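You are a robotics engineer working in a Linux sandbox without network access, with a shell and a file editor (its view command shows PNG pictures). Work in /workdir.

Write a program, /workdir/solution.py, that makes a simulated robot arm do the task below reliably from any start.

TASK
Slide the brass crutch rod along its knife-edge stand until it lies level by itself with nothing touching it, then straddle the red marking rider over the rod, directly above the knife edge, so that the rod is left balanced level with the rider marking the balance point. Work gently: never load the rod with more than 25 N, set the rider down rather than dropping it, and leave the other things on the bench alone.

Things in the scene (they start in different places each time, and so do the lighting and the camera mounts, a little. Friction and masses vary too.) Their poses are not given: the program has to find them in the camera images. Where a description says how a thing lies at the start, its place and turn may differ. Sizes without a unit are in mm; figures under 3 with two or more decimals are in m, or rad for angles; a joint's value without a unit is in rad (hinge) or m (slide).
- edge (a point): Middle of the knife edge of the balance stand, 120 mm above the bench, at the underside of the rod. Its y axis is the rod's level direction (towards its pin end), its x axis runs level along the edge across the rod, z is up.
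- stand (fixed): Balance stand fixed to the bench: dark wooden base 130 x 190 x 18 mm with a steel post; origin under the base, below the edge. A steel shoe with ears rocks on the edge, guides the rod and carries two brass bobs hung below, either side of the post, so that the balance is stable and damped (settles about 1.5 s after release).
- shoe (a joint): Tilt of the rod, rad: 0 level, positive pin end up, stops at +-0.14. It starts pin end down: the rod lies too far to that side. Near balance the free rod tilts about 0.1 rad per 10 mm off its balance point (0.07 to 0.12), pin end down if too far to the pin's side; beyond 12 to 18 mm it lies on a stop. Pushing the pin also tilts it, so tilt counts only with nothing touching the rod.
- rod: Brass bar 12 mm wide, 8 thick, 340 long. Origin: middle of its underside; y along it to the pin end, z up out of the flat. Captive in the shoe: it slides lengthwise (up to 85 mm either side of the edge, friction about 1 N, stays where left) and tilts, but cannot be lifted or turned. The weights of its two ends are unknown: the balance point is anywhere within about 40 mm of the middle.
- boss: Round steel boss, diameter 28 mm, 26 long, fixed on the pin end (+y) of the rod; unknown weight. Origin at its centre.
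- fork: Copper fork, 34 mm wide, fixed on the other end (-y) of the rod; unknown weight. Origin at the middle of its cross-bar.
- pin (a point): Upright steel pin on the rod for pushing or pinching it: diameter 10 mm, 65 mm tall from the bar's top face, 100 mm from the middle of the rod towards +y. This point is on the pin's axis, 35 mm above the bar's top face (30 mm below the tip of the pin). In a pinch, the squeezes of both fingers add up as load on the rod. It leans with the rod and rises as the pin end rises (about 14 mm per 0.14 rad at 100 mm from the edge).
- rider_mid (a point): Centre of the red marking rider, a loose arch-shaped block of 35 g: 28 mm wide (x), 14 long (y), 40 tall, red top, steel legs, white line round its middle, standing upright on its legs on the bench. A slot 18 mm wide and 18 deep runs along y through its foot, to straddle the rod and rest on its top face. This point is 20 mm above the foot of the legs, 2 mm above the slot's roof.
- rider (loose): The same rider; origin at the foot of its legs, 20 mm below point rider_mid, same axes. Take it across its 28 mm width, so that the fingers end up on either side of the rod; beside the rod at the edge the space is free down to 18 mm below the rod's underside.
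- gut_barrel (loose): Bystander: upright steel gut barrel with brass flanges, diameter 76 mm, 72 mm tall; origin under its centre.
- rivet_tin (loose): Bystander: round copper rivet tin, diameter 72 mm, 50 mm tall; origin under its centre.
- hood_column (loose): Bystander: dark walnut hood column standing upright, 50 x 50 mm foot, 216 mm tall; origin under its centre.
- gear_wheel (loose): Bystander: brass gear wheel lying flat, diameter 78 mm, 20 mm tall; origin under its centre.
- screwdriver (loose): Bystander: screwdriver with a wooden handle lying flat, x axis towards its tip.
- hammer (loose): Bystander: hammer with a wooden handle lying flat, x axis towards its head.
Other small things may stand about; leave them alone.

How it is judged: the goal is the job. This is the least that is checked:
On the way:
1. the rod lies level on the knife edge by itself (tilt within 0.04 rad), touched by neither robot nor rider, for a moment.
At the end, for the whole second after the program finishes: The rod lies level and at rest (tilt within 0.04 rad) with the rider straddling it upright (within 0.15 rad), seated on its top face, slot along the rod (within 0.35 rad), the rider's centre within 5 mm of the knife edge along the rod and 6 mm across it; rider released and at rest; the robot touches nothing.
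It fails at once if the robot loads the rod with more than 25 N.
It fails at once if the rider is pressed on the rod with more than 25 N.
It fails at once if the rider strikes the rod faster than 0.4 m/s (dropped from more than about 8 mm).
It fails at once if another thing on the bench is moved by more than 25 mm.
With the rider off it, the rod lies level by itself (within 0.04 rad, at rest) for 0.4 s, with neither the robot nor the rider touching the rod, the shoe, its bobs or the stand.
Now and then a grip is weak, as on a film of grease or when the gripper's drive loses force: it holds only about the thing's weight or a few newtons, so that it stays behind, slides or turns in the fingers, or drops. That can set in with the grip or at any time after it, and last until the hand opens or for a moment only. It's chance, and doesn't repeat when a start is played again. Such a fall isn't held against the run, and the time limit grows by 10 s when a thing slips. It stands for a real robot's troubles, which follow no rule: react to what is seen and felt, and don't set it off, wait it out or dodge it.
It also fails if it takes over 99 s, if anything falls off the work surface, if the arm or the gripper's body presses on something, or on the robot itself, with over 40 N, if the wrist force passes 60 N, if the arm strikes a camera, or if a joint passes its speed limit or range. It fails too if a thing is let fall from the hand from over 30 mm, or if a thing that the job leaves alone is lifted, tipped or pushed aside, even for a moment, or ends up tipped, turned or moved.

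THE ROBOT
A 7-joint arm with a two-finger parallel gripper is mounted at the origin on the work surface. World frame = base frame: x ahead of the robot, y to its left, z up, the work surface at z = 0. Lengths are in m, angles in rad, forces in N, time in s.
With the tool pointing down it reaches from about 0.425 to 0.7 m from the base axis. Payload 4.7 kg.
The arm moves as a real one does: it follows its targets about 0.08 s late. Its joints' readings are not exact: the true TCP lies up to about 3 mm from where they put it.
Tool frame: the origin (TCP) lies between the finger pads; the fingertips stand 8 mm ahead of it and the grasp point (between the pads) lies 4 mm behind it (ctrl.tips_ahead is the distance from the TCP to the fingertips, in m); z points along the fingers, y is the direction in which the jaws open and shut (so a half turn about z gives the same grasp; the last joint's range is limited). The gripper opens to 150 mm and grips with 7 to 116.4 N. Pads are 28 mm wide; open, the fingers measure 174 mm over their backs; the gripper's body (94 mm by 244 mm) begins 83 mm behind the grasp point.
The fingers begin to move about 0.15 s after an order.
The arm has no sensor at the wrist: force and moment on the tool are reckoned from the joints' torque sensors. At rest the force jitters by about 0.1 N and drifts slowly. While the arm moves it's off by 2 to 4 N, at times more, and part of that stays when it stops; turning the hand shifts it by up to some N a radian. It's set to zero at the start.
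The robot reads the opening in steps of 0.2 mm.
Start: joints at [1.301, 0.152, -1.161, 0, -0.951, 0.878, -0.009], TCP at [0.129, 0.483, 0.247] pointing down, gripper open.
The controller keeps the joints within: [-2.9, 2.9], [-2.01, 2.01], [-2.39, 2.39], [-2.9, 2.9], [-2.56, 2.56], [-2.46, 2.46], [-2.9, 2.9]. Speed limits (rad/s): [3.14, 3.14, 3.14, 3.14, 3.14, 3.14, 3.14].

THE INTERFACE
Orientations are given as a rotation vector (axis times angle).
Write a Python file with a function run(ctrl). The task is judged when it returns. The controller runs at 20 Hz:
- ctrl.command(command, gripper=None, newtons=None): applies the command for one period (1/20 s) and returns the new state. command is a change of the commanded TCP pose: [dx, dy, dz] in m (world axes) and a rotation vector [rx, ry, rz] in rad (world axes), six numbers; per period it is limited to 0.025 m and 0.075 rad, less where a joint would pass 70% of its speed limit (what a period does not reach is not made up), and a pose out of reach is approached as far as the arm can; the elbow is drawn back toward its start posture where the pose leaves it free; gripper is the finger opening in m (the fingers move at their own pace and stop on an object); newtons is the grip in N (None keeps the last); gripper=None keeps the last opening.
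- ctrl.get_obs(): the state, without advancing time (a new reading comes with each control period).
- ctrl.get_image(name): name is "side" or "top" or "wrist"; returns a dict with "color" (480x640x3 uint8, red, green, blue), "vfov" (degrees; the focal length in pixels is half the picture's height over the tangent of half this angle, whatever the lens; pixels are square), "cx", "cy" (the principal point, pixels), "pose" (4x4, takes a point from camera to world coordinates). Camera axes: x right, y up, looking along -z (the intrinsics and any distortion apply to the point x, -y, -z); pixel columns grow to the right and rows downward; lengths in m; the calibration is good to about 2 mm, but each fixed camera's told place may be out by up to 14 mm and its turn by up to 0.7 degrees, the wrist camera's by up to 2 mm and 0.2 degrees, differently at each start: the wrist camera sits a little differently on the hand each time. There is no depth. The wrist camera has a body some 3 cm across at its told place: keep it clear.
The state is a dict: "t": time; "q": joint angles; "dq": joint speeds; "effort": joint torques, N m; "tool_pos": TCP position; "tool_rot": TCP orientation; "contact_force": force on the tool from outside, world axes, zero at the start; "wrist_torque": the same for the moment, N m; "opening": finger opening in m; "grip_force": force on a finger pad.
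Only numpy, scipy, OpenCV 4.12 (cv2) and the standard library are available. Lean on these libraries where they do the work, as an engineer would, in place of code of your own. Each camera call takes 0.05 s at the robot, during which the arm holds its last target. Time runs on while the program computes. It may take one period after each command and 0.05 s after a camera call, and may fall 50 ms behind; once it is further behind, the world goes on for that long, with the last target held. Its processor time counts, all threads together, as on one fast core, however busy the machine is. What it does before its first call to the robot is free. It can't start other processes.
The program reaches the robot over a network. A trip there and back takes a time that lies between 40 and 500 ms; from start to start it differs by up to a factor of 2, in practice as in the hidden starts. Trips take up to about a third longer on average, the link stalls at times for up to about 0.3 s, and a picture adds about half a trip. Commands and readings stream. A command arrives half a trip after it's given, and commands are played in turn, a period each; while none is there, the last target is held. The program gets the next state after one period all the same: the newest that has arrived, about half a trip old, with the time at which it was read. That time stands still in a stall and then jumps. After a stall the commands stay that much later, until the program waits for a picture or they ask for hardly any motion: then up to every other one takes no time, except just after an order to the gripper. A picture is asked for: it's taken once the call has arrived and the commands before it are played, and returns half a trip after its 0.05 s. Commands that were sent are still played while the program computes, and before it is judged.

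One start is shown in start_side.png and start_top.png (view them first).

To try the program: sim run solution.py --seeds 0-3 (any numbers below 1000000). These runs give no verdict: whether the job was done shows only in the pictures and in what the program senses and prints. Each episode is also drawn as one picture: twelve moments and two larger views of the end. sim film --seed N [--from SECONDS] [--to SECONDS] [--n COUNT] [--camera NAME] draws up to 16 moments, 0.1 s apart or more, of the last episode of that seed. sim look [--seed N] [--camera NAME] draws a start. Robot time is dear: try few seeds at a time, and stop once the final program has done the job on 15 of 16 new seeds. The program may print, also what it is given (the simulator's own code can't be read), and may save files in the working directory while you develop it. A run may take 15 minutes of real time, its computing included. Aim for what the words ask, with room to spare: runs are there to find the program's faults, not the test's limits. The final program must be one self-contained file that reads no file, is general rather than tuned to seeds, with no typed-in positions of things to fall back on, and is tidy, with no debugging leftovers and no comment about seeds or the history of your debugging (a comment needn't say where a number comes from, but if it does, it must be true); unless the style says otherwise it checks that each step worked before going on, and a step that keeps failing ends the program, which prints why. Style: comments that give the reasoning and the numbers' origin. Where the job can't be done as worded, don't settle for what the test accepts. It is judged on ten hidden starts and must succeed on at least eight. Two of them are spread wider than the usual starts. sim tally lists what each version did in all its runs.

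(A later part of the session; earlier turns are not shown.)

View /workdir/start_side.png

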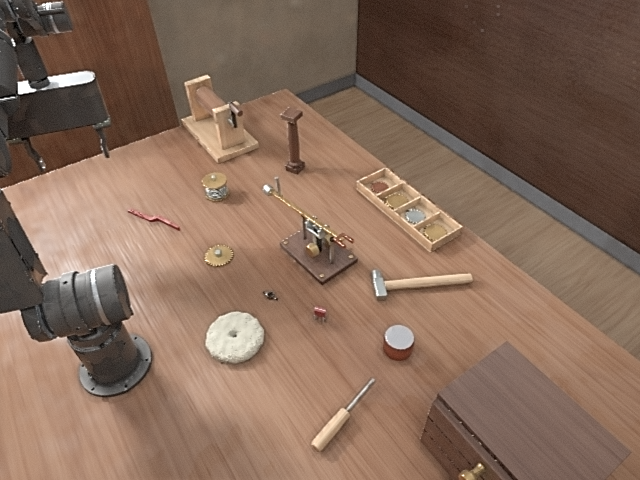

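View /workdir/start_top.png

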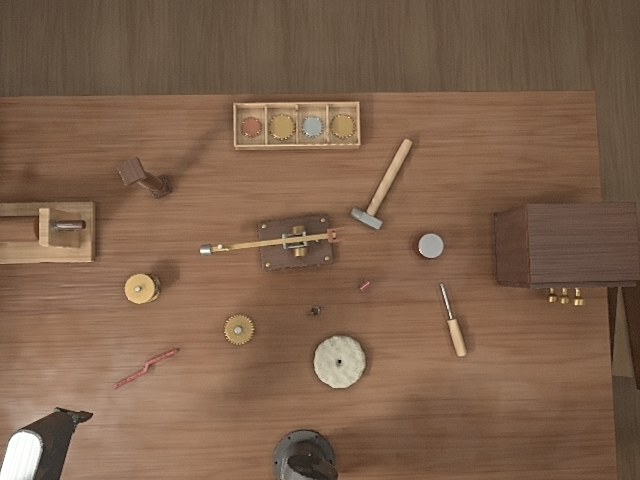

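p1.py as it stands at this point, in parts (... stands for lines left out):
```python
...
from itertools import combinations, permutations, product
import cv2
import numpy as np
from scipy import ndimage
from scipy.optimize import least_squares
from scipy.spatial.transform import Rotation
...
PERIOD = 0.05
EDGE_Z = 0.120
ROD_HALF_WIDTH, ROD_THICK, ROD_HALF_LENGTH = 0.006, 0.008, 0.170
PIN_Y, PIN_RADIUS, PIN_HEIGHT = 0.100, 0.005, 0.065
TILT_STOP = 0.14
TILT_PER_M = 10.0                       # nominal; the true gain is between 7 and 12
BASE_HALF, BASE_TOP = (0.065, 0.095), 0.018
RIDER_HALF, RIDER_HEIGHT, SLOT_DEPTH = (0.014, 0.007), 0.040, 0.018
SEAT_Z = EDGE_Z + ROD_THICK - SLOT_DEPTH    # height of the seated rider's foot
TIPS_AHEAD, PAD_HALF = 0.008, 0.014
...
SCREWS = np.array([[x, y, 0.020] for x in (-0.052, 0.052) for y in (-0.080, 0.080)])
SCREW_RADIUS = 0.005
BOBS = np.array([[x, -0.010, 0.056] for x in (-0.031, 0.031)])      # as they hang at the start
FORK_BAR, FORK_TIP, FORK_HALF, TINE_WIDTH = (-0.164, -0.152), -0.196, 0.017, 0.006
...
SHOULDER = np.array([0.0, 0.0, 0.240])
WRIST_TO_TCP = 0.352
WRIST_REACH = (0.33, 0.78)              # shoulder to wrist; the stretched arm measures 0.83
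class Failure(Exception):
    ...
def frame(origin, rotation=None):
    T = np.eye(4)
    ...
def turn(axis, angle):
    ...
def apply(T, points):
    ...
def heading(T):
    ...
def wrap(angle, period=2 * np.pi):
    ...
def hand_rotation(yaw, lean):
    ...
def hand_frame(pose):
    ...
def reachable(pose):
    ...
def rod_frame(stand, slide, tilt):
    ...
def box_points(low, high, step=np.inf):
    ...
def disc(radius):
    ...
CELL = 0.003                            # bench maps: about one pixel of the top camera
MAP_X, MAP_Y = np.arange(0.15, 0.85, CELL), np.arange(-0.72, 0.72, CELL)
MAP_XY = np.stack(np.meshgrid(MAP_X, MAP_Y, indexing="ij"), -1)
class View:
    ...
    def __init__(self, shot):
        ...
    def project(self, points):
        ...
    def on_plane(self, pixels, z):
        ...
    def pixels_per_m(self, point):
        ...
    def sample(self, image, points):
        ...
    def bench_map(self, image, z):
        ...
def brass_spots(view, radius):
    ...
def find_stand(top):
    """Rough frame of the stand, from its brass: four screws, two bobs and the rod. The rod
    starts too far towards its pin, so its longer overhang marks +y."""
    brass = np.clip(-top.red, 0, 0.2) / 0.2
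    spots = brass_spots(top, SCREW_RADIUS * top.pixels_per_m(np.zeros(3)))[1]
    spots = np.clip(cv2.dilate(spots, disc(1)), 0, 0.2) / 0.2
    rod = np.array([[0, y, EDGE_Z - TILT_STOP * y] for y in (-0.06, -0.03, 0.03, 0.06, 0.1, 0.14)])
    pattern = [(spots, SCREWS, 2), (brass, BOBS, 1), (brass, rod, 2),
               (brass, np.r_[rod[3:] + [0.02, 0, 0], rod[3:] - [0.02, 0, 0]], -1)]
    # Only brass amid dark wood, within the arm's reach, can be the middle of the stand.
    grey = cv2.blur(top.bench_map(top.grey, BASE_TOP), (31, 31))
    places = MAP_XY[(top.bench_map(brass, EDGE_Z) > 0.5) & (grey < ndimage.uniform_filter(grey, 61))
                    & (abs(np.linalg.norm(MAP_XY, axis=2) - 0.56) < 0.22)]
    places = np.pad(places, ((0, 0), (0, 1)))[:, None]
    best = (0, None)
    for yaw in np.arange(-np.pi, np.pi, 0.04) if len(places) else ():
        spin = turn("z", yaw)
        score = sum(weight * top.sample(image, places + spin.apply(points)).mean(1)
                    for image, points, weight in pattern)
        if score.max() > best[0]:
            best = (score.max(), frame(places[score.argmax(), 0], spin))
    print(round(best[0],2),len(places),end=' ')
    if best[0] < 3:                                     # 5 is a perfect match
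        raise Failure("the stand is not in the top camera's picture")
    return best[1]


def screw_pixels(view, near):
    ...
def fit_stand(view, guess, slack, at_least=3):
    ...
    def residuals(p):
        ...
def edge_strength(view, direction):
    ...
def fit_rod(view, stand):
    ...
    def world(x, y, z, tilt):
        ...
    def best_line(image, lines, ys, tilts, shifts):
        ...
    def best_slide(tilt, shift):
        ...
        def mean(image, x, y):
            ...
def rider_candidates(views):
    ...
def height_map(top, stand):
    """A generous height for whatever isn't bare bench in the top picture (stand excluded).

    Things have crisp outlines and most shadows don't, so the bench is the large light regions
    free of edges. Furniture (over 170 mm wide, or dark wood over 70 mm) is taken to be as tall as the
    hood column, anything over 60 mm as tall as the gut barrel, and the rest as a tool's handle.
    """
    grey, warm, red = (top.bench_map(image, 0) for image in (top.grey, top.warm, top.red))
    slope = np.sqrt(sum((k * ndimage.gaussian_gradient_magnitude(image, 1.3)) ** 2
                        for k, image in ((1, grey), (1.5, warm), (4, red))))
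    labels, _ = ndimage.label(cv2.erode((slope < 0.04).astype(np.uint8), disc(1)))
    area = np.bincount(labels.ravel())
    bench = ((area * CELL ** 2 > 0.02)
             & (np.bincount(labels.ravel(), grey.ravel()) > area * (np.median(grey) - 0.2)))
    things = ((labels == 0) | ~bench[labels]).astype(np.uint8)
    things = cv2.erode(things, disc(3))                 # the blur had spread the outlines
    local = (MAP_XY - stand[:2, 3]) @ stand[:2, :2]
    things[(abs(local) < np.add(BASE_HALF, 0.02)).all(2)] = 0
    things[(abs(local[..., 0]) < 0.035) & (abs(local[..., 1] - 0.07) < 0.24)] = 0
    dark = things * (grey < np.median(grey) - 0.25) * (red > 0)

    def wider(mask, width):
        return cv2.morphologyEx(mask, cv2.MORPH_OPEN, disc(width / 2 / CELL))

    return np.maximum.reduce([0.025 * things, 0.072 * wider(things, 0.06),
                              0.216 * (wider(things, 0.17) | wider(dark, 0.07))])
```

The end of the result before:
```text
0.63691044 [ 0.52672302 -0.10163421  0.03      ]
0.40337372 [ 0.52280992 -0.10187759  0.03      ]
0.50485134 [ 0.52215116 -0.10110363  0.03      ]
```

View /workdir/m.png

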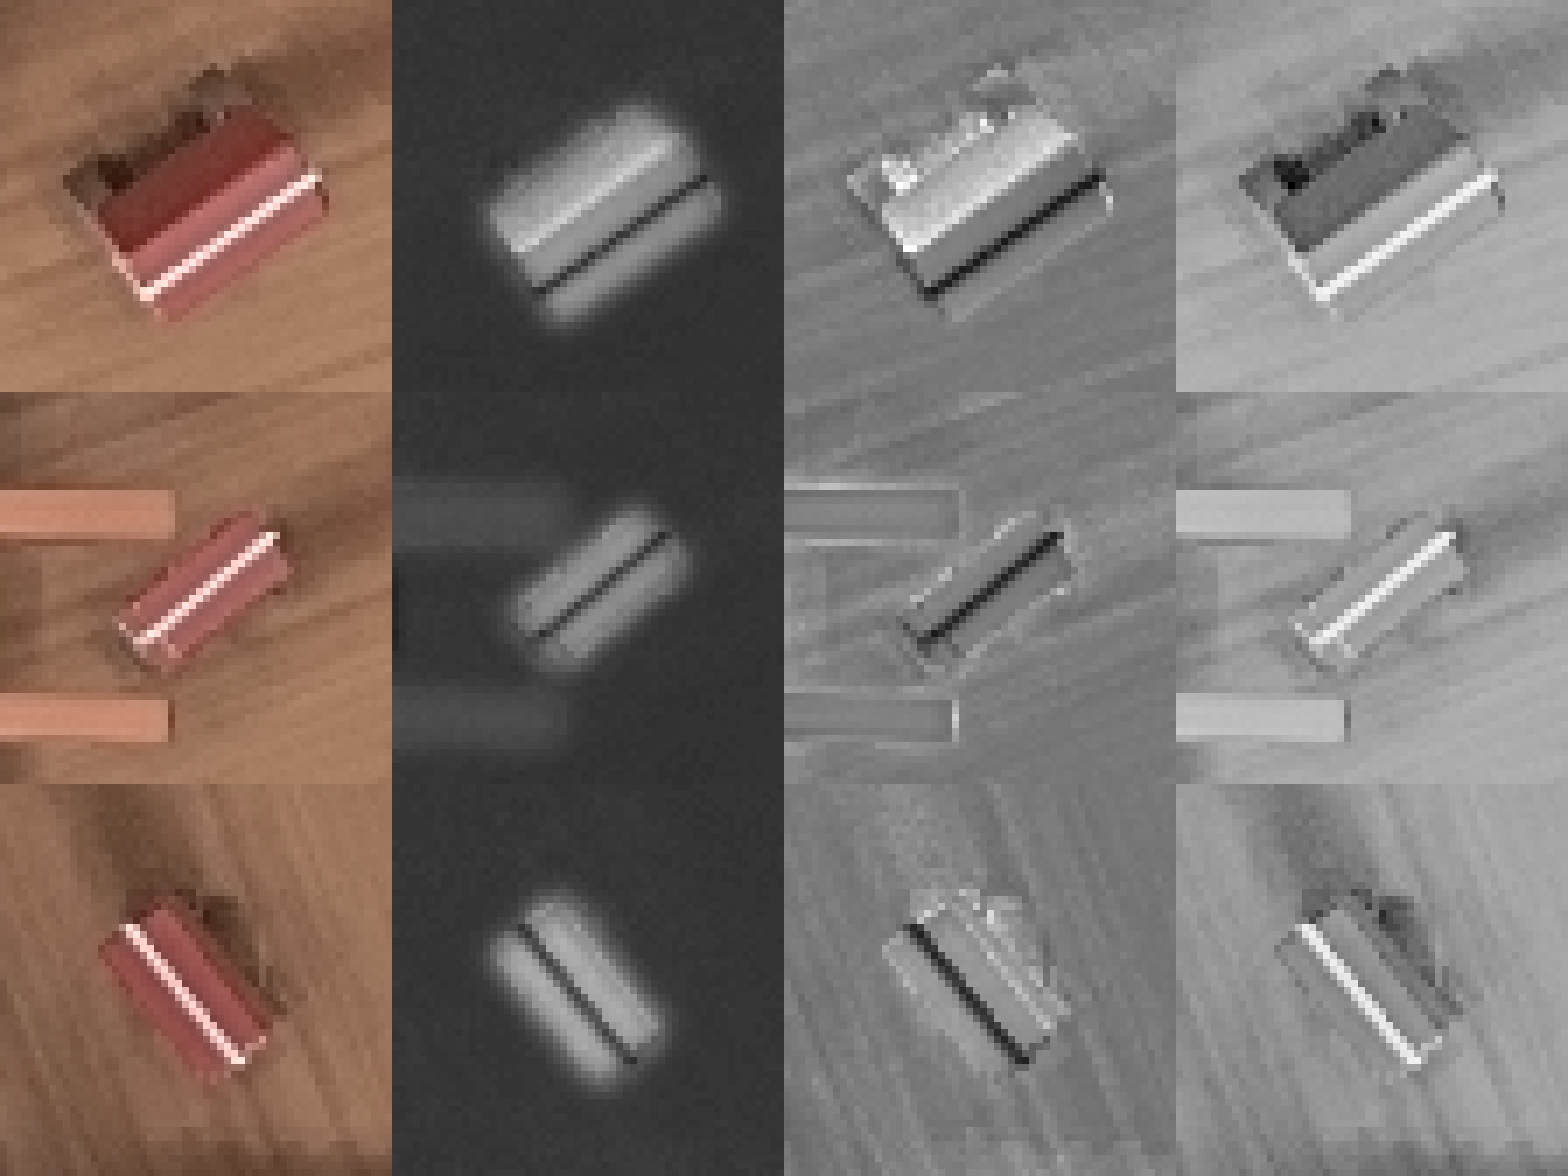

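```bash
cd /workdir; python3 - <<'E'
s=open('p1.py').read()
s=s.replace("    print(round(best[0],2),len(places),end=' ')\n","").replace("best[0] < 3:  ","best[0] < 2.5:")
s=s.replace("""    local = (MAP_XY - stand[:2, 3]) @ stand[:2, :2]
""","""    dark = grey < np.median(grey) - 0.25
    things[dark & (cv2.blur(red, (9, 9)) > 0.04)] = 1   # dark wood is redder than a shadow
    local = (MAP_XY - stand[:2, 3]) @ stand[:2, :2]
""").replace("    dark = things * (grey < np.median(grey) - 0.25) * (red > 0)\n","    dark = things * dark * (red > 0)\n")
open('p1.py','w').write(s)
E
cat > p2.py <<'E'


# The ways the rider can rest: its turn from upright, and half the width of the red that shows.
ATTITUDES = {"upright": (Rotation.identity(), RIDER_HALF[0]),
             "on its face": (turn("x", np.pi / 2), RIDER_HALF[0]),
             "on its side": (turn("y", np.pi / 2), RIDER_HALF[0]),
             "upside down": (turn("x", np.pi), 0.010)}
RIDER_CORNERS = box_points([-RIDER_HALF[0], -RIDER_HALF[1], 0], [*RIDER_HALF, RIDER_HEIGHT])
RED_CENTRE = np.array([0, 0, (SLOT_DEPTH + RIDER_HEIGHT) / 2])


def upright(rider):
    return rider[2, 2] > 0.9


def whiteness(view):
    """Thin bright colourless lines, such as the one round the rider."""
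    return cv2.morphologyEx(view.grey - view.warm, cv2.MORPH_TOPHAT, disc(3))


def fit_rider(view, near, floor_at, attitudes):
    """The rider's frame from the outline of its red block, or None.

    Red patches are tried in order of their distance from a point. floor_at(pixel) lists the
    heights at which a rider seen at that pixel might rest.
    """
    red = cv2.morphologyEx(view.red, cv2.MORPH_CLOSE, disc(2))      # paints over the white line
    _, labels, stats, centres = cv2.connectedComponentsWithStats((red > 0.19).astype(np.uint8))
    for i in sorted(range(1, len(stats)),
                    key=lambda i: np.linalg.norm(centres[i] - view.project(near))):
        if not 80 < stats[i, cv2.CC_STAT_AREA] < 2500:
            continue
        patch = (labels == i).astype(np.uint8)
        peak = np.percentile(red[patch > 0], 75)
        if peak < 0.25:
            continue
        around = cv2.dilate(patch, disc(5)) > 0
        pixels, seen = np.argwhere(around)[:, ::-1], np.clip(red[around] / peak, 0, 1)
        fits = [fit_outline(view, pixels, seen, name, floor)
                for name in attitudes for floor in floor_at(centres[i])]
        misfit, rider = min(fits, key=lambda fit: fit[0])
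        if misfit < 0.15:
            return on_white_line(view, rider) if upright(rider) else legs_found(view, rider)
    return None


def fit_outline(view, pixels, seen, attitude, floor):
    """(misfit, frame) of the rider resting in one attitude, fitted to a patch's redness."""
    lie, half = ATTITUDES[attitude]
    block = box_points([-half, -RIDER_HALF[1], SLOT_DEPTH], [half, RIDER_HALF[1], RIDER_HEIGHT])
    z = floor - lie.apply(RIDER_CORNERS - RED_CENTRE)[:, 2].min()
    resting = frame([0, 0, 0], lie) @ frame(-RED_CENTRE)

    def rider(p):
        return frame([p[0], p[1], z], turn("z", p[2])) @ resting

    def residuals(p):
        corners = view.project(apply(rider(p), block))
        hull = corners[cv2.convexHull(corners.astype(np.float32), returnPoints=False)[:, 0]]
        sides = np.roll(hull, -1, 0) - hull
        normals = sides[:, ::-1] * [-1, 1] / (np.linalg.norm(sides, axis=1)[:, None] + 1e-9)
        depth = (pixels @ normals.T - (hull * normals).sum(1)).min(1)
        return 1 / (1 + np.exp(-depth / 0.9)) - seen    # colour is blurred by about 1.5 pixels

    start = view.on_plane(np.average(pixels, 0, seen), z)[:2]
    first = min(([*start, yaw] for yaw in np.arange(0, np.pi, 0.2)),
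                key=lambda p: np.square(residuals(p)).sum())
    fit = least_squares(residuals, first, method="lm", x_scale=[0.001, 0.001, 0.1], max_nfev=40)
    return np.sqrt(np.mean(fit.fun ** 2)), rider(fit.x)


def on_white_line(view, rider):
    """An upright rider's frame, sharpened by the white line across its top."""
    shift, spin = (a.reshape(-1, 1) for a in np.meshgrid(np.arange(-2, 2.01, 0.1) / 1000,
                                                         np.arange(-0.2, 0.201, 0.01)))
    x = np.linspace(-0.012, 0.012, 25)
    line = np.stack(np.broadcast_arrays(x, shift + spin * x, RIDER_HEIGHT), -1)
    score = view.sample(cv2.GaussianBlur(whiteness(view), (0, 0), 0.8), apply(rider, line)).mean(1)
    i = score.argmax()
    return rider @ frame([0, shift[i, 0], 0], turn("z", spin[i, 0])) if score[i] > 0.1 else rider


def legs_found(view, rider):
    """A lying rider's red block looks alike from both ends; the legs are where grey steel is."""
    centre = apply(rider, RED_CENTRE)
    other = frame(centre, turn("z", np.pi)) @ frame(-centre) @ rider
    legs = np.concatenate([box_points([x - 0.001, -0.005, 0.002], [x + 0.001, 0.005, 0.014], 0.002)
                           for x in (-0.0115, 0.0115)])
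    return min((rider, other), key=lambda T: view.sample(view.warm, apply(T, legs)[None]).mean())


def fit_held_rider(view, hand, expected):
    """Where the white line of the held rider is along the hand's x axis, or None.

    Only a strip between the hand's middle and one finger can be seen. The line is taken to be
    at its expected depth, so sliding down by 7 mm reads as 3 mm away from the camera.
    """
    xs = expected[0] + np.arange(-0.012, 0.012, 0.0001)[:, None]
    strip = apply(hand, np.stack(np.broadcast_arrays(
        xs, np.linspace(-0.010, -0.005, 8), expected[2]), -1))
    white = view.sample(cv2.GaussianBlur(whiteness(view), (0, 0), 1.0), strip).mean(1)
    red = np.clip(view.sample(view.red, strip).mean(1), 0, 0.3)
    flanks = np.minimum(np.roll(red, 35), np.roll(red, -35))        # red 3.5 mm to either side
    i = (white * flanks).argmax()
    return xs[i, 0] if white[i] > 0.1 and flanks[i] > 0.12 else None


def rod_offset(view, stand, side):
    """How far across the stand's frame the level rod is seen, on one side of the shoe."""
    xs = np.arange(-0.012, 0.0121, 0.0001)[:, None]
    points = np.stack(np.broadcast_arrays(xs, side * np.linspace(0.035, 0.11, 60),
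                                          EDGE_Z + ROD_THICK), -1)
    brass = np.median(view.sample(-view.red, apply(stand, points)), axis=1)
    width = round(2 * ROD_HALF_WIDTH / 0.0001)
    return xs[ndimage.uniform_filter1d(brass, width, mode="nearest").argmax(), 0]


# ======================================================================== clearance

# Boxes (low, high) in the hand's frame with the jaws 42 mm open, as far as the description and
# the wrist picture tell: finger tips, finger roots, their carriages, the body, the camera.
JAWS_OPEN = 0.042
HAND_BOXES = np.array([[[-0.014, -0.033, -0.025], [0.014, 0.033, TIPS_AHEAD]],
                       [[-0.014, -0.043, -0.060], [0.014, 0.043, -0.025]],
                       [[-0.020, -0.078, -0.087], [0.020, 0.078, -0.060]],
                       [[-0.060, -0.122, -0.200], [0.047, 0.122, -0.087]],
                       [[-0.100, -0.045, -0.215], [-0.060, 0.045, -0.175]]])
LOAD_BOX = np.array([[[-0.025, -0.020, 0.0], [0.025, 0.020, 0.035]]])     # a rider, however held


def clearance(poses, cloud, boxes=HAND_BOXES):
    """Least distance from the hand to a point cloud along a path; negative if they overlap."""
    least, middle, half = 0.05, boxes.mean(1)[:, None], np.diff(boxes, axis=1) / 2
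    for a, b in zip(poses, poses[1:] or poses):
        steps = 2 + int(np.linalg.norm((b - a) * [1, 1, 1, 0.12, 0.12]) / 0.025)
        for pose in np.linspace(a, b, steps)[:None if b is not a else 1]:
            near = cloud[(abs(cloud[:, :2] - pose[:2]).max(1) < 0.25)
                         & (cloud[:, 2] > pose[2] - 0.05)]
            if len(near):
                local = (near - pose[:3]) @ hand_rotation(*pose[3:]).as_matrix()
                least = min(least, (abs(local - middle) - half).max(2).min())
    return least


def stand_cloud(stand, rods):
    """Points on the stand, and on the rod at each of several (slide, tilt)."""
    fixed = [box_points([-0.065, -0.095, BASE_TOP], [0.065, 0.095, BASE_TOP], 0.015),
             box_points([-0.040, -0.030, 0.04], [0.040, 0.030, 0.076], 0.015),      # bobs
             box_points([-0.008, -0.075, 0.03], [0.008, 0.075, 0.10], 0.015),       # post, stops
             box_points([-0.017, -0.029, 0.09], [0.017, 0.029, 0.13], 0.015)]       # shoe
    rod = np.concatenate([
        box_points([-0.006, -0.15, 0], [0.006, 0.157, ROD_THICK], 0.015),
        box_points([-FORK_HALF, FORK_TIP, -0.002], [FORK_HALF, FORK_BAR[1], 0.01], 0.015),
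        box_points([-0.014, 0.157, -0.01], [0.014, 0.183, 0.018], 0.015),           # boss
        box_points([-0.005, 0.095, 0], [0.005, 0.105, ROD_THICK + PIN_HEIGHT], 0.015)])
    return np.concatenate([apply(stand, np.unique(np.concatenate(fixed), axis=0))]
                          + [apply(rod_frame(stand, *state), rod) for state in rods])


def things_cloud(heights):
    """Points in the columns of a height map, every 9 mm across and 24 mm up."""
    xy, h = MAP_XY[::3, ::3], heights[::3, ::3]
    return np.concatenate([np.insert(xy[h >= z], 2, z, axis=1) for z in np.arange(1, 10) * 0.024])


# ======================================================================== the arm

GRIP_N = 8.0        # ample for 35 g, and the rider slides in the pads before it can press 25 N
BUMP_N = 15.0       # well above the force estimate's error in motion, well below the limits
TOUCH_N = 3.0


class Slipped(Exception):
    """The rider is not, or no longer, properly in the fingers."""


class Arm:
    """Smooth moves between hand poses.

    Commands are increments, so the commanded pose is kept by adding them up. Whenever the arm
    is at rest its reading is compared with that, and the next move makes up the difference.
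    """

    def __init__(self, ctrl):
        self.ctrl, self.state = ctrl, ctrl.get_obs()
        x_axis = Rotation.from_rotvec(self.state["tool_rot"]).apply([-1, 0, 0])
        self.pose = np.r_[self.state["tool_pos"], np.arctan2(x_axis[1], x_axis[0]), 0]
        self.error = self.deviation()
        self.trip = 0.3             # network round trip, measured with each picture
        self.held_width = None      # set while the rider is in the fingers

    def hand(self):
        """The hand's frame as last read."""
        return frame(self.state["tool_pos"], Rotation.from_rotvec(self.state["tool_rot"]))

    def deviation(self):
        spin = Rotation.from_rotvec(self.state["tool_rot"]) * hand_rotation(*self.pose[3:]).inv()
        return np.r_[self.state["tool_pos"] - self.pose[:3], spin.as_rotvec()]

    def step(self, pose=None, fix=0.0, **gripper):
        """One control period, towards pose and making up the share fix of the known error."""
        pose = self.pose if pose is None else pose
        spin = hand_rotation(*pose[3:]) * hand_rotation(*self.pose[3:]).inv()
        change = np.r_[pose[:3] - self.pose[:3], spin.as_rotvec()] - fix * self.error
        self.pose, self.error = pose, (1 - fix) * self.error
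        self.state = self.ctrl.command(change, **gripper)
        if self.held_width and self.state["opening"] < self.held_width - 0.004:
            self.held_width = None
            raise Slipped("the fingers closed on nothing")

    def wait(self, seconds):
        for _ in range(int(np.ceil(seconds / PERIOD))):
            self.step()

    def move(self, *poses, speeds=None):
        """Minimum-jerk legs, each begun when the one before is nine tenths of the way there.
        speeds are mean speeds; the defaults keep the peaks within the controller's limits."""
        legs = np.diff([self.pose, *poses], axis=0)
        lengths = np.linalg.norm(legs[:, :3], axis=1)
        times = np.max([np.full(len(legs), 0.25), 2.6 * np.sqrt(lengths),
                        lengths / (speeds or 0.24), np.linalg.norm(legs[:, 3:], axis=1) / 0.72], 0)
        starts = np.r_[0, np.cumsum(times - 0.25 * np.minimum(times, np.roll(times, -1)))[:-1]]
        origin, force = self.pose, self.state["contact_force"]
        count = int(np.ceil((starts + times).max() / PERIOD))
        for i in range(count):
            u = np.clip(((i + 1) * PERIOD - starts) / times, 0, 1)
            self.step(origin + u ** 3 * (10 - 15 * u + 6 * u * u) @ legs, fix=1 / max(5 - i, 1))
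            # The reference follows slowly, as the estimate drifts when the hand turns.
            force = force + 0.05 * (self.state["contact_force"] - force)
            if np.linalg.norm(self.state["contact_force"] - force) > BUMP_N:
                self.give_way()
                raise Failure("the hand ran into something")

    def give_way(self):
        """Take back the commands that were still on their way when a contact was read."""
        back = self.pose + np.r_[self.deviation()[:3], 0, 0]
        for pose in np.linspace(self.pose, back, 2 + int(np.linalg.norm(back - self.pose) / 0.01))[1:]:
            self.step(pose)

    def rest(self):
        """Wait until the readings show the arm standing still, and note where."""
        until = self.state["t"] + self.trip + 0.15
        recent = []
        while self.state["t"] < until + 1.0:
            self.step()
            if not recent or self.state["t"] > recent[-1][0]:
                recent = recent[-3:] + [np.r_[self.state["t"], self.state["tool_pos"]]]
            if self.state["t"] > until and np.ptp(recent, axis=0)[1:].max() < 0.0003:
                break
        self.error = self.deviation()

    def look(self, camera="wrist", settle=0.3):
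        """A picture, taken once the commands sent so far are played and the arm has settled."""
        self.wait(settle)
        before = self.state["t"]
        view = View(self.ctrl.get_image(camera))
        self.state = self.ctrl.get_obs()
        self.trip = np.clip((self.state["t"] - before - PERIOD) / 1.5, 0.04, 0.7)
        if settle:
            # So soon after a move, a deviation of a millimetre is mostly friction that will pass.
            deviation = self.deviation()
            self.error = deviation * (1 if np.linalg.norm(deviation[:3]) > 0.002 else 0.4)
        return view

    def open(self, width):
        self.held_width = None
        self.step(gripper=width, newtons=GRIP_N)

    def grip(self, width):
        """Close on something of a known width."""
        self.step(gripper=0.0, newtons=GRIP_N)
        until, still = self.state["t"] + 2.5, 0
        while still < 3 and self.state["t"] < until:
            before = self.state
            self.step()
            if self.state["t"] > before["t"]:
                stopped = abs(self.state["opening"] - before["opening"]) < 0.0003
                still = still + 1 if stopped and self.state["opening"] < width + 0.006 else 0
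        if abs(self.state["opening"] - width) > 0.003:
            raise Slipped(f"the fingers stopped {self.state['opening'] * 1000:.1f} mm apart")
        self.held_width = width

    def release(self):
        """Open, and wait until the fingers are seen to be clear."""
        self.open(JAWS_OPEN)
        until = self.state["t"] + 2.5
        while self.state["opening"] < JAWS_OPEN - 0.004:
            self.step()
            if self.state["t"] > until:
                raise Failure("the gripper doesn't open")

    def touch_down(self, lowest):
        """Sink until something pushes back, but not below lowest; True if something did.
        The speed lets the hand go about 1.5 mm further while the news travels."""
        speed = min(0.008, 0.0015 / (self.trip + 0.15))
        forces, waiting = [], self.trip + 0.2
        while waiting > 0:
            waiting -= PERIOD * (self.pose[2] <= lowest)
            self.step(self.pose - [0, 0, np.clip(self.pose[2] - lowest, 0, speed * PERIOD), 0, 0])
            forces.append(self.state["contact_force"][2])
            if len(forces) > 4 and min(forces[-2:]) > np.median(forces[-24:-2]) + TOUCH_N:
                self.give_way()
                return True
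        return False


# ======================================================================== the job

SAFE_Z = 0.235      # the finger tips then clear the column (216 mm) and the raised pin (213 mm)
CAGE = 0.034        # jaw opening round the pin: 7 mm to spare either side when it leans most
PUSH_Z = EDGE_Z + ROD_THICK + 0.010 + TIPS_AHEAD    # low, so that pushing hardly tilts the rod
GRIP_Z = 0.028      # TCP over the rider's foot: tips above a tool's handle, pads above its centre
SETTLE_S = 1.6
LEVEL = 0.012       # aimed at; under a third of the 0.04 rad allowed
STILL_LEVEL = 0.028
BALANCED_RODS = [(slide, 0.0) for slide in (-0.045, 0.0, 0.045)]
MARGIN = 0.009      # to the stand: 3 mm for the arm, the rest for the camera and the models


def raised(pose, z=SAFE_Z):
    return np.r_[pose[:2], max(z, pose[2]), pose[3:]]


def drawn_back(pose, distance=0.075):
    return np.r_[apply(hand_frame(pose), [0, 0, -distance]), pose[3:]]


def approach(pose):
    """The way down to a pose: vertically from the safe height, then along the fingers."""
    return [raised(drawn_back(pose))] + [drawn_back(pose)] * bool(pose[4]) + [pose]


class Job:
    def __init__(self, ctrl):
        self.arm = Arm(ctrl)
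        self.arm.open(CAGE)
        top, side = self.arm.look("top", 0), self.arm.look("side", 0)
        rough = self.stand = find_stand(top)
        self.slide, self.tilt = 0.07, -TILT_STOP        # only to aim the first look
        self.push_error = 0.0
        self.view = self.mount_offset = None
        self.measure_rod(slack=0.05)
        # The wrist camera has now placed the stand, which shows how far the top camera is out.
        top.pose[:2, 3] += self.stand[:2, 3] - rough[:2, 3]
        self.heights = height_map(top, self.stand)
        self.places = rider_candidates([top, side])[:3]
        if not self.places:
            raise Failure("no red rider is to be seen on the bench")
        self.heights[np.linalg.norm(MAP_XY - self.places[0], axis=2) < 0.03] = 0
        self.things = things_cloud(self.heights)

    def say(self, text):
        print(f"[{self.arm.state['t']:5.1f} s] {text}")

    def at_stand(self, x, y, z, yaw=0.0, lean=0.0):
        """A hand pose given in the stand's frame (z from the bench)."""
        return np.r_[apply(self.stand, [x, y, 0])[:2], z, wrap(heading(self.stand) + yaw), lean]

    def in_stand(self, point):
        return apply(np.linalg.inv(self.stand), point)

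    # ---- the rod

    def measure_rod(self, slack=0.012, before=(), settle=0.0):
        """Rise, look across the rod at about 27 degrees, and update stand, slide and tilt.

        The camera leans over from the far side if the arm reaches that far, else from the near
        side. Either way the whole rod and all four screws show above the hand.
        """
        y = self.slide + 0.05
        poses = [self.at_stand(0.0, y, SAFE_Z, lean=0.32), self.at_stand(-0.14, y, SAFE_Z, lean=-0.3),
                 self.at_stand(-0.06, y - 0.02, SAFE_Z + 0.03)]
        for pose in filter(reachable, poses):
            start = self.arm.state["t"]
            self.arm.move(*before, raised(before[-1] if before else self.arm.pose), pose)
            self.view = self.arm.look(settle=max(0.3, settle - (self.arm.state["t"] - start)))
            before, settle = (), 0.0
            stand = fit_stand(self.view, self.stand, slack)
            rod = None if stand is None else fit_rod(self.view, stand)
            if rod:
                self.stand, (self.slide, self.tilt) = stand, rod
                self.say(f"rod at {self.slide * 1000:+.1f} mm, tilt {self.tilt:+.3f} rad")
                return
        raise Failure("the wrist camera can't make out the stand and the rod")

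    def push(self, goal):
        """Slide the rod to goal with one of the open fingers, let it settle, and measure it."""
        way = np.sign(goal - self.slide)
        pin = self.in_stand(apply(rod_frame(self.stand, self.slide, self.tilt), [0, PIN_Y, 0.045]))
        play = CAGE / 2 - PIN_RADIUS
        end = PIN_Y + goal - self.push_error + way * play
        self.arm.open(CAGE)
        self.arm.move(self.at_stand(0, pin[1], SAFE_Z), self.at_stand(0, pin[1], PUSH_Z))
        self.arm.move(self.at_stand(0, end, PUSH_Z), speeds=0.04)
        self.arm.wait(0.2)
        self.measure_rod(before=[self.at_stand(0, end - way * play, PUSH_Z)], settle=SETTLE_S + 0.5)
        # On a stop the pin leans on the finger, and where the rod ends says little about the hand.
        if abs(self.tilt) < 0.12:
            self.push_error = np.clip(self.push_error + self.slide - goal, -0.005, 0.005)

    def balance(self):
        """Push until the free rod lies level.

        Off the stops, the tilt gives the distance to the balance point. On a stop it gives only
        the side and at least 12 mm: from the middle, a step of 26 mm then brings any balance
        point up to 40 mm away off the stops or close to it.
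        """
        gain, last = TILT_PER_M, None
        for pushes in range(9):
            if abs(self.tilt) < (LEVEL if pushes < 5 else STILL_LEVEL):
                seen = self.tilt
                self.measure_rod()                      # a swinging rod would read differently
                if abs(self.tilt - seen) < 0.008 and abs(self.tilt) < STILL_LEVEL:
                    return
                continue
            if abs(self.tilt) < 0.125:
                if last and abs(self.slide - last[0]) > 0.004:
                    gain = np.clip((last[1] - self.tilt) / (self.slide - last[0]), 7, 12)
                goal, last = self.slide + self.tilt / gain, (self.slide, self.tilt)
            elif self.tilt < 0 and self.slide > 0.045:
                goal = 0.0
            else:
                goal = self.slide + np.sign(self.tilt) * (0.026 if abs(self.slide) < 0.01 else 0.016)
            self.push(np.clip(goal, -0.055, 0.06))
        raise Failure("the rod doesn't come to lie level")

    # ---- finding the rider

    def floors(self, pixel):
        """Heights at which a rider seen at a pixel of the last wrist picture could be resting."""
        high, low = (self.in_stand(self.view.on_plane(pixel, z + RED_CENTRE[2]))
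                     for z in (SEAT_Z, BASE_TOP / 2))
        return ([BASE_TOP if (abs(low[:2]) < BASE_HALF).all() else 0.0]
                + [SEAT_Z] * bool(abs(high[0]) < 0.012 and abs(high[1]) < 0.15))

    def look_at(self, place):
        """Look down on a place from the safe height, leaning the hand if the rod is in the way."""
        target = np.r_[place, RED_CENTRE[2]]
        eye = apply(np.linalg.inv(self.arm.hand()), self.view.pose[:3, 3]) * [1, 1, 0]
        cloud = stand_cloud(self.stand, [(self.slide, self.tilt)])
        cloud = cloud[cloud[:, 2] > 0.05] - target
        options = []
        for lean in (0.0, -0.3, 0.3):
            spin = hand_rotation(heading(self.stand), lean)
            origin, ray = target - spin.apply(eye), spin.apply([0, 0, 1])
            pose = np.r_[origin + ray * (SAFE_Z - origin[2]) / ray[2], heading(self.stand), lean]
            sight = np.linalg.norm(np.cross(cloud, ray), axis=1).min()
            options.append(((reachable(pose), min(sight, 0.03)), pose))
        self.arm.move(raised(self.arm.pose), max(options, key=lambda option: option[0])[1])
        self.view = self.arm.look()
        return target

    def find_rider(self, attitudes=tuple(ATTITUDES)):
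        """The rider's frame: looked for where it is expected, then with the fixed cameras."""
        for search in range(2):
            if search:
                self.measure_rod()      # this also takes the arm out of the fixed cameras' way
                self.places = rider_candidates([self.arm.look(c, 0) for c in ("top", "side")])[:3]
            for place in self.places:
                for _ in range(2):
                    target = self.look_at(place)
                    rider = fit_rider(self.view, target, self.floors, attitudes)
                    if rider is None:
                        break
                    # From far aside the attitudes look too much alike: look again from above.
                    seen = apply(rider, RED_CENTRE)[:2]
                    if np.linalg.norm(seen - place) < 0.04:
                        self.places = [seen]
                        return rider
                    place = seen
        raise Failure("the rider can't be found")

    # ---- planning how to take it

    def grasps(self, rider, leans):
        """Reachable hand poses with the jaws across the rider: across its 28 mm width, or, if
        it lies on its side, across its 14 mm."""
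        jaws = rider[:3, 1] if abs(rider[2, 0]) > 0.5 else rider[:3, 0]
        floor = apply(rider, RIDER_CORNERS)[:, 2].min()
        for flip, lean in product((-np.pi / 2, np.pi / 2), leans):
            point = apply(rider, [0, 0, GRIP_Z])
            tip = TIPS_AHEAD * np.cos(lean) + PAD_HALF * abs(np.sin(lean))
            point[2] = max(point[2], floor + tip + 0.004)
            pose = np.r_[point, wrap(np.arctan2(jaws[1], jaws[0]) + flip), lean]
            if all(map(reachable, approach(pose))):
                yield pose

    def straight_grasp(self, rider, rods):
        """A vertical grasp of the upright rider that is clear of the stand, or None. Of the two,
        the one with less turning on the way there and on to the rod."""
        cloud = stand_cloud(self.stand, rods)
        poses = [pose for pose in self.grasps(rider, [0.0])
                 if clearance(approach(pose), cloud) > MARGIN
                 and clearance([pose], self.things[self.things[:, 2] > 0.08]) > 0]
        return min(poses, default=None, key=lambda pose: abs(pose[3] - self.arm.pose[3])
                   + abs(wrap(pose[3] - heading(self.stand) - np.pi / 2, np.pi)))

    def ranked_grasps(self, rider, leans, cloud):
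        """Grasps clear of the stand, best first. The other things' heights are only bounds, so
        they rank the grasps and don't rule any out."""
        ranked = []
        for pose in self.grasps(rider, leans):
            room = clearance(approach(pose), cloud)
            if room > MARGIN:
                others = min(clearance(approach(pose)[-2:], self.things, HAND_BOXES[1:]), 0.01)
                ranked.append((min(room, 0.02) + others - 0.012 * abs(pose[4])
                               - 0.002 * abs(pose[3] - self.arm.pose[3]), pose))
        return [pose for _, pose in sorted(ranked, key=lambda entry: -entry[0])]

    def free_spots(self, near):
        """Places on bare bench, comfortably in reach and off the stand's base; nearest first."""
        room = ndimage.distance_transform_edt(self.heights == 0)[::8, ::8] * CELL
        xy = MAP_XY[::8, ::8]
        local = abs((xy - self.stand[:2, 3]) @ self.stand[:2, :2])
        ok = ((room > 0.05) & (abs(np.linalg.norm(xy, axis=2) - 0.52) < 0.11)
              & ((local[..., 0] > 0.11) | (local[..., 1] > 0.29)))
        cost = np.linalg.norm(xy[ok] - near, axis=1) - np.minimum(room[ok], 0.08)
        return xy[ok][np.argsort(cost)[:40]]

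    def plan_transfer(self, rider, rods):
        """(grasp, set-down pose) that leaves the rider upright on the bench where a vertical
        grasp can reach it with the rod in any of rods, or else a step closer to that.

        A lying rider is taken with the hand leaning 45 degrees over its head and set down with
        the hand leaning 45 degrees the other way. If that grasp is blocked, it is moved first.
        """
        cloud = stand_cloud(self.stand, [(self.slide, self.tilt)])
        quarter = np.pi / 4

        def turning(rider):
            poses = self.ranked_grasps(rider, (-quarter, quarter), cloud)
            return [(pose, -pose[4]) for pose in poses
                    if carried(rider, pose, pose * [1, 1, 1, 1, -1])[2, 2] > rider[2, 2] + 0.5]

        options = [] if upright(rider) else turning(rider)
        if not options:
            leans = np.arange(-3, 4) * quarter / 3
            options = [(pose, pose[4]) for pose in self.ranked_grasps(rider, leans, cloud)]
        spots = self.free_spots(rider[:2, 3])
        for (grasp, lean), spot, spin in product(options[:3], spots, (0, -0.8, 0.8, -1.6, 1.6)):
            down = np.r_[spot, 0, grasp[3] + spin, lean]
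            down[2] = -apply(carried(rider, grasp, down), RIDER_CORNERS)[:, 2].min()
            after, way = carried(rider, grasp, down), [drawn_back(grasp), drawn_back(down)]
            if (all(map(reachable, approach(down))) and clearance([down], cloud) > MARGIN
                    and (self.straight_grasp(after, rods) is not None if upright(after)
                         else turning(after))
                    and clearance([down], self.things, HAND_BOXES[1:]) > 0
                    and clearance(approach(down), cloud) > MARGIN):
                # Carry it just above the bench's clutter, or over everything if need be.
                boxes = np.r_[HAND_BOXES, LOAD_BOX]
                if clearance(way, cloud, boxes) < MARGIN or clearance(way, self.things, boxes) < 0:
                    way = [way[0], raised(way[0]), raised(way[1]), way[1]]
                return grasp, way, down
        raise Failure("the hand can't get at the rider without hitting the stand")

    # ---- handling it

    def pick(self, rider, grasp):
        self.arm.open(JAWS_OPEN)
        above = drawn_back(grasp, 0.03)
        self.arm.move(*approach(grasp)[:-1], above)
        self.arm.move(grasp, speeds=0.05)
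        self.arm.wait(0.1)
        self.arm.grip(2 * RIDER_HALF[int(abs(rider[2, 0]) > 0.5)])

    def transfer(self, rider, rods):
        grasp, way, down = self.plan_transfer(rider, rods)
        self.say("moving the rider to a free place" if upright(rider) else "righting the rider")
        self.pick(rider, grasp)
        self.arm.move(*way, raised(down, down[2] + 0.012))
        self.arm.move(raised(down, down[2] + 0.006), speeds=0.02)
        self.arm.touch_down(down[2] - 0.004)
        self.places = [down[:2]]
        self.arm.release()
        self.arm.move(*approach(down)[-2::-1])

    def mount(self, rider, grasp):
        """Take the upright rider and set it on the rod above the edge."""
        self.pick(rider, grasp)
        # It still stands on its feet, so its depth in the fingers is known for this picture.
        top = np.array([0, 0, GRIP_Z - RIDER_HEIGHT])
        first = fit_held_rider(self.arm.look(settle=0), self.arm.hand(), top)
        if first is None:
            raise Slipped("the rider doesn't show between the fingers")

        # Its legs pass 22 mm above the rod, which leaves room for it to slide in the pads.
        seat_z = SEAT_Z + GRIP_Z
        hover = min((self.at_stand(0, 0, seat_z + SLOT_DEPTH + 0.022, yaw)
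                     for yaw in (-np.pi / 2, np.pi / 2)), key=lambda pose: abs(pose[3] - grasp[3]))
        way = [raised(grasp, hover[2]), hover]
        cloud = stand_cloud(self.stand, [(self.slide, self.tilt)])
        if clearance(way, cloud, np.r_[HAND_BOXES, LOAD_BOX]) < MARGIN:
            way = [raised(grasp, SAFE_Z + 0.02), raised(hover, SAFE_Z + 0.02), hover]
        self.arm.move(*way)
        view, hand = self.arm.look(), self.arm.hand()
        held = fit_held_rider(view, hand, top)
        if held is None:
            raise Slipped("the rider no longer shows between the fingers")
        # A shift in the picture is taken as a slide down the fingers, gravity's way.
        eye = apply(np.linalg.inv(hand), view.pose[:3, 3]) - top
        slid = max(0.0, (first - held) * eye[2] / eye[0])
        if slid < 0.002:
            first = held

        # Rider and stand are measured in the same picture, so the camera's errors cancel.
        stand = fit_stand(view, self.stand, 0.008, at_least=2)
        stand = self.stand if stand is None else stand
        across = rod_offset(view, stand, np.sign(self.in_stand(view.pose[:3, 3])[1]))
        seat = np.r_[apply(stand, [across, 0, 0])[:2], seat_z + slid, hover[3:]]
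        seat[:3] -= hand_rotation(*seat[3:]).apply([first, 0, 0])
        self.say(f"rider {first * 1000:+.1f} mm from the pads' middle, slid {slid * 1000:.1f} mm")
        self.arm.move(raised(seat, seat[2] + SLOT_DEPTH + 0.004))
        self.arm.rest()
        self.arm.move(raised(seat, seat[2] + 0.005), speeds=0.02)
        felt = self.arm.touch_down(seat_z - 0.004)
        self.say(f"set down {(self.arm.pose[2] - seat_z) * 1000:+.1f} mm from the expected height"
                 + ("" if felt else ", without feeling the rod"))
        self.places = [seat[:2]]
        self.arm.release()

    def attempt(self, action, *arguments):
        """Do something with the rider; if it slips, get the hand clear and note where to look."""
        try:
            action(*arguments)
            return True
        except Slipped as why:
            self.say(f"slip: {why}")
            self.places = [self.arm.state["tool_pos"][:2]] + self.places[:1]
            self.arm.release()
            self.arm.move(*approach(self.arm.pose)[-2::-1])
            return False

    def rider_on_rod(self):
        """Measure the rod and return the rider's frame if it sits on it, else None."""
        self.measure_rod(settle=SETTLE_S + 0.5)
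        rider = fit_rider(self.view, apply(self.stand, [0, 0, EDGE_Z]), self.floors, ["upright"])
        return rider if rider is not None and rider[2, 3] > SEAT_Z / 2 else None

    def work(self):
        # Balancing brings the fork up to 130 mm further out. A rider it would cover must go first.
        sweep = stand_cloud(self.stand, BALANCED_RODS)
        attitudes = ["upright"]
        for _ in range(4):
            if np.linalg.norm(sweep[:, :2] - self.places[0], axis=1).min() > 0.16:
                break
            rider = self.find_rider(attitudes)
            if upright(rider) and self.straight_grasp(rider, BALANCED_RODS) is not None:
                break
            attitudes = ATTITUDES
            if self.attempt(self.transfer, rider, BALANCED_RODS):
                break
        self.balance()

        rider = None
        for _ in range(7):
            rods = [(self.slide, self.tilt)]
            rider = self.find_rider(attitudes) if rider is None else rider
            attitudes, seated = ATTITUDES, upright(rider) and rider[2, 3] > SEAT_Z / 2
            grasp = self.straight_grasp(rider, rods) if upright(rider) else None
            if seated:
                grasp = self.at_stand(0, self.in_stand(rider[:3, 3])[1], SEAT_Z + GRIP_Z,
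                                      np.copysign(np.pi / 2, self.arm.pose[3]))
            if grasp is None:
                self.attempt(self.transfer, rider, rods)
                rider = None
                continue
            rider = self.rider_on_rod() if self.attempt(self.mount, rider, grasp) else None
            if rider is not None and abs(self.tilt) > STILL_LEVEL:
                self.balance()
                rider = self.rider_on_rod()
            if rider is not None:
                x, y, _ = self.in_stand(rider[:3, 3])
                skew = wrap(heading(rider) - heading(self.stand), np.pi)
                self.say(f"rider {y * 1000:+.1f} mm along and {x * 1000:+.1f} mm across the rod, "
                         f"turned {skew:+.2f} rad")
                if abs(y) < 0.003 and abs(x) < 0.0045 and abs(skew) < 0.25:
                    self.say("done: the rod lies level with the rider above the edge")
                    return
        raise Failure("the rider doesn't come to sit above the edge")


def carried(rider, grasp, pose):
    """The rider's frame once the hand has taken it at grasp and moved to pose."""
    return hand_frame(pose) @ np.linalg.inv(hand_frame(grasp)) @ rider


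def run(ctrl):
    try:
        Job(ctrl).work()
    except Failure as why:
        print(f"giving up: {why}")
E
cat > tail.py <<'E'


_run = run
def run(ctrl):
    import pickle, traceback, hashlib
    class P:
        def __init__(s): s.log=[]; s.shots=[]; s.cmd=np.zeros(6)
        def get_obs(s): return ctrl.get_obs()
        def command(s,c,**k):
            o=ctrl.command(c,**k); s.cmd=s.cmd+c; s.log.append((s.cmd,o)); return o
        def get_image(s,n):
            im=ctrl.get_image(n); s.shots.append((n,im,ctrl.get_obs())); return im
    p=P()
    try: _run(p)
    except Exception: print(traceback.format_exc())
    finally:
        tag='%04d'%(abs(p.shots[0][1]['cx'])*1e4%1e4)
        print('tag',tag,'maxF',np.round(max(np.linalg.norm(o['contact_force']) for _,o in p.log),1),'trip',round((p.shots[1][2]['t']-p.shots[0][2]['t']-.05)/1.5,2))
        pickle.dump((p.log,p.shots),open(f'd/{tag}.pkl','wb'))
E
cat p1.py p2.py > solution.py; rm p1.py p2.py; cat solution.py tail.py > dev.py; sim run dev.py --seeds 2
```

```text
seed 2: stopped at 71.32 s: the force at the wrist passed 60 N (71.32 s, 0.98 s of it while the program computed)
  peaks (forces smoothed over 0.04 s; joint_speed as a share of its limit): {'wrist_N': 61.22, 'joint_speed': 0.65}
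  printed:
    [  3.6 s] rod at +69.6 mm, tilt -0.145 rad
    [  5.9 s] moving the rider to a free place
    [ 25.6 s] rod at -3.3 mm, tilt +0.041 rad
    [ 33.4 s] rod at +10.5 mm, tilt -0.076 rad
    [ 41.4 s] rod at -3.0 mm, tilt +0.025 rad
    [ 49.1 s] rod at +10.8 mm, tilt -0.106 rad
    [ 57.2 s] rod at -0.9 mm, tilt +0.000 rad
    [ 61.8 s] rod at -14.1 mm, tilt +0.146 rad
    [ 69.9 s] rod at -6.9 mm, tilt +0.116 rad
    tag 8821 maxF 30.6 trip 0.09
seed 2 drawn, picture: /workdir/pics/film_3_2.png
1 run
```

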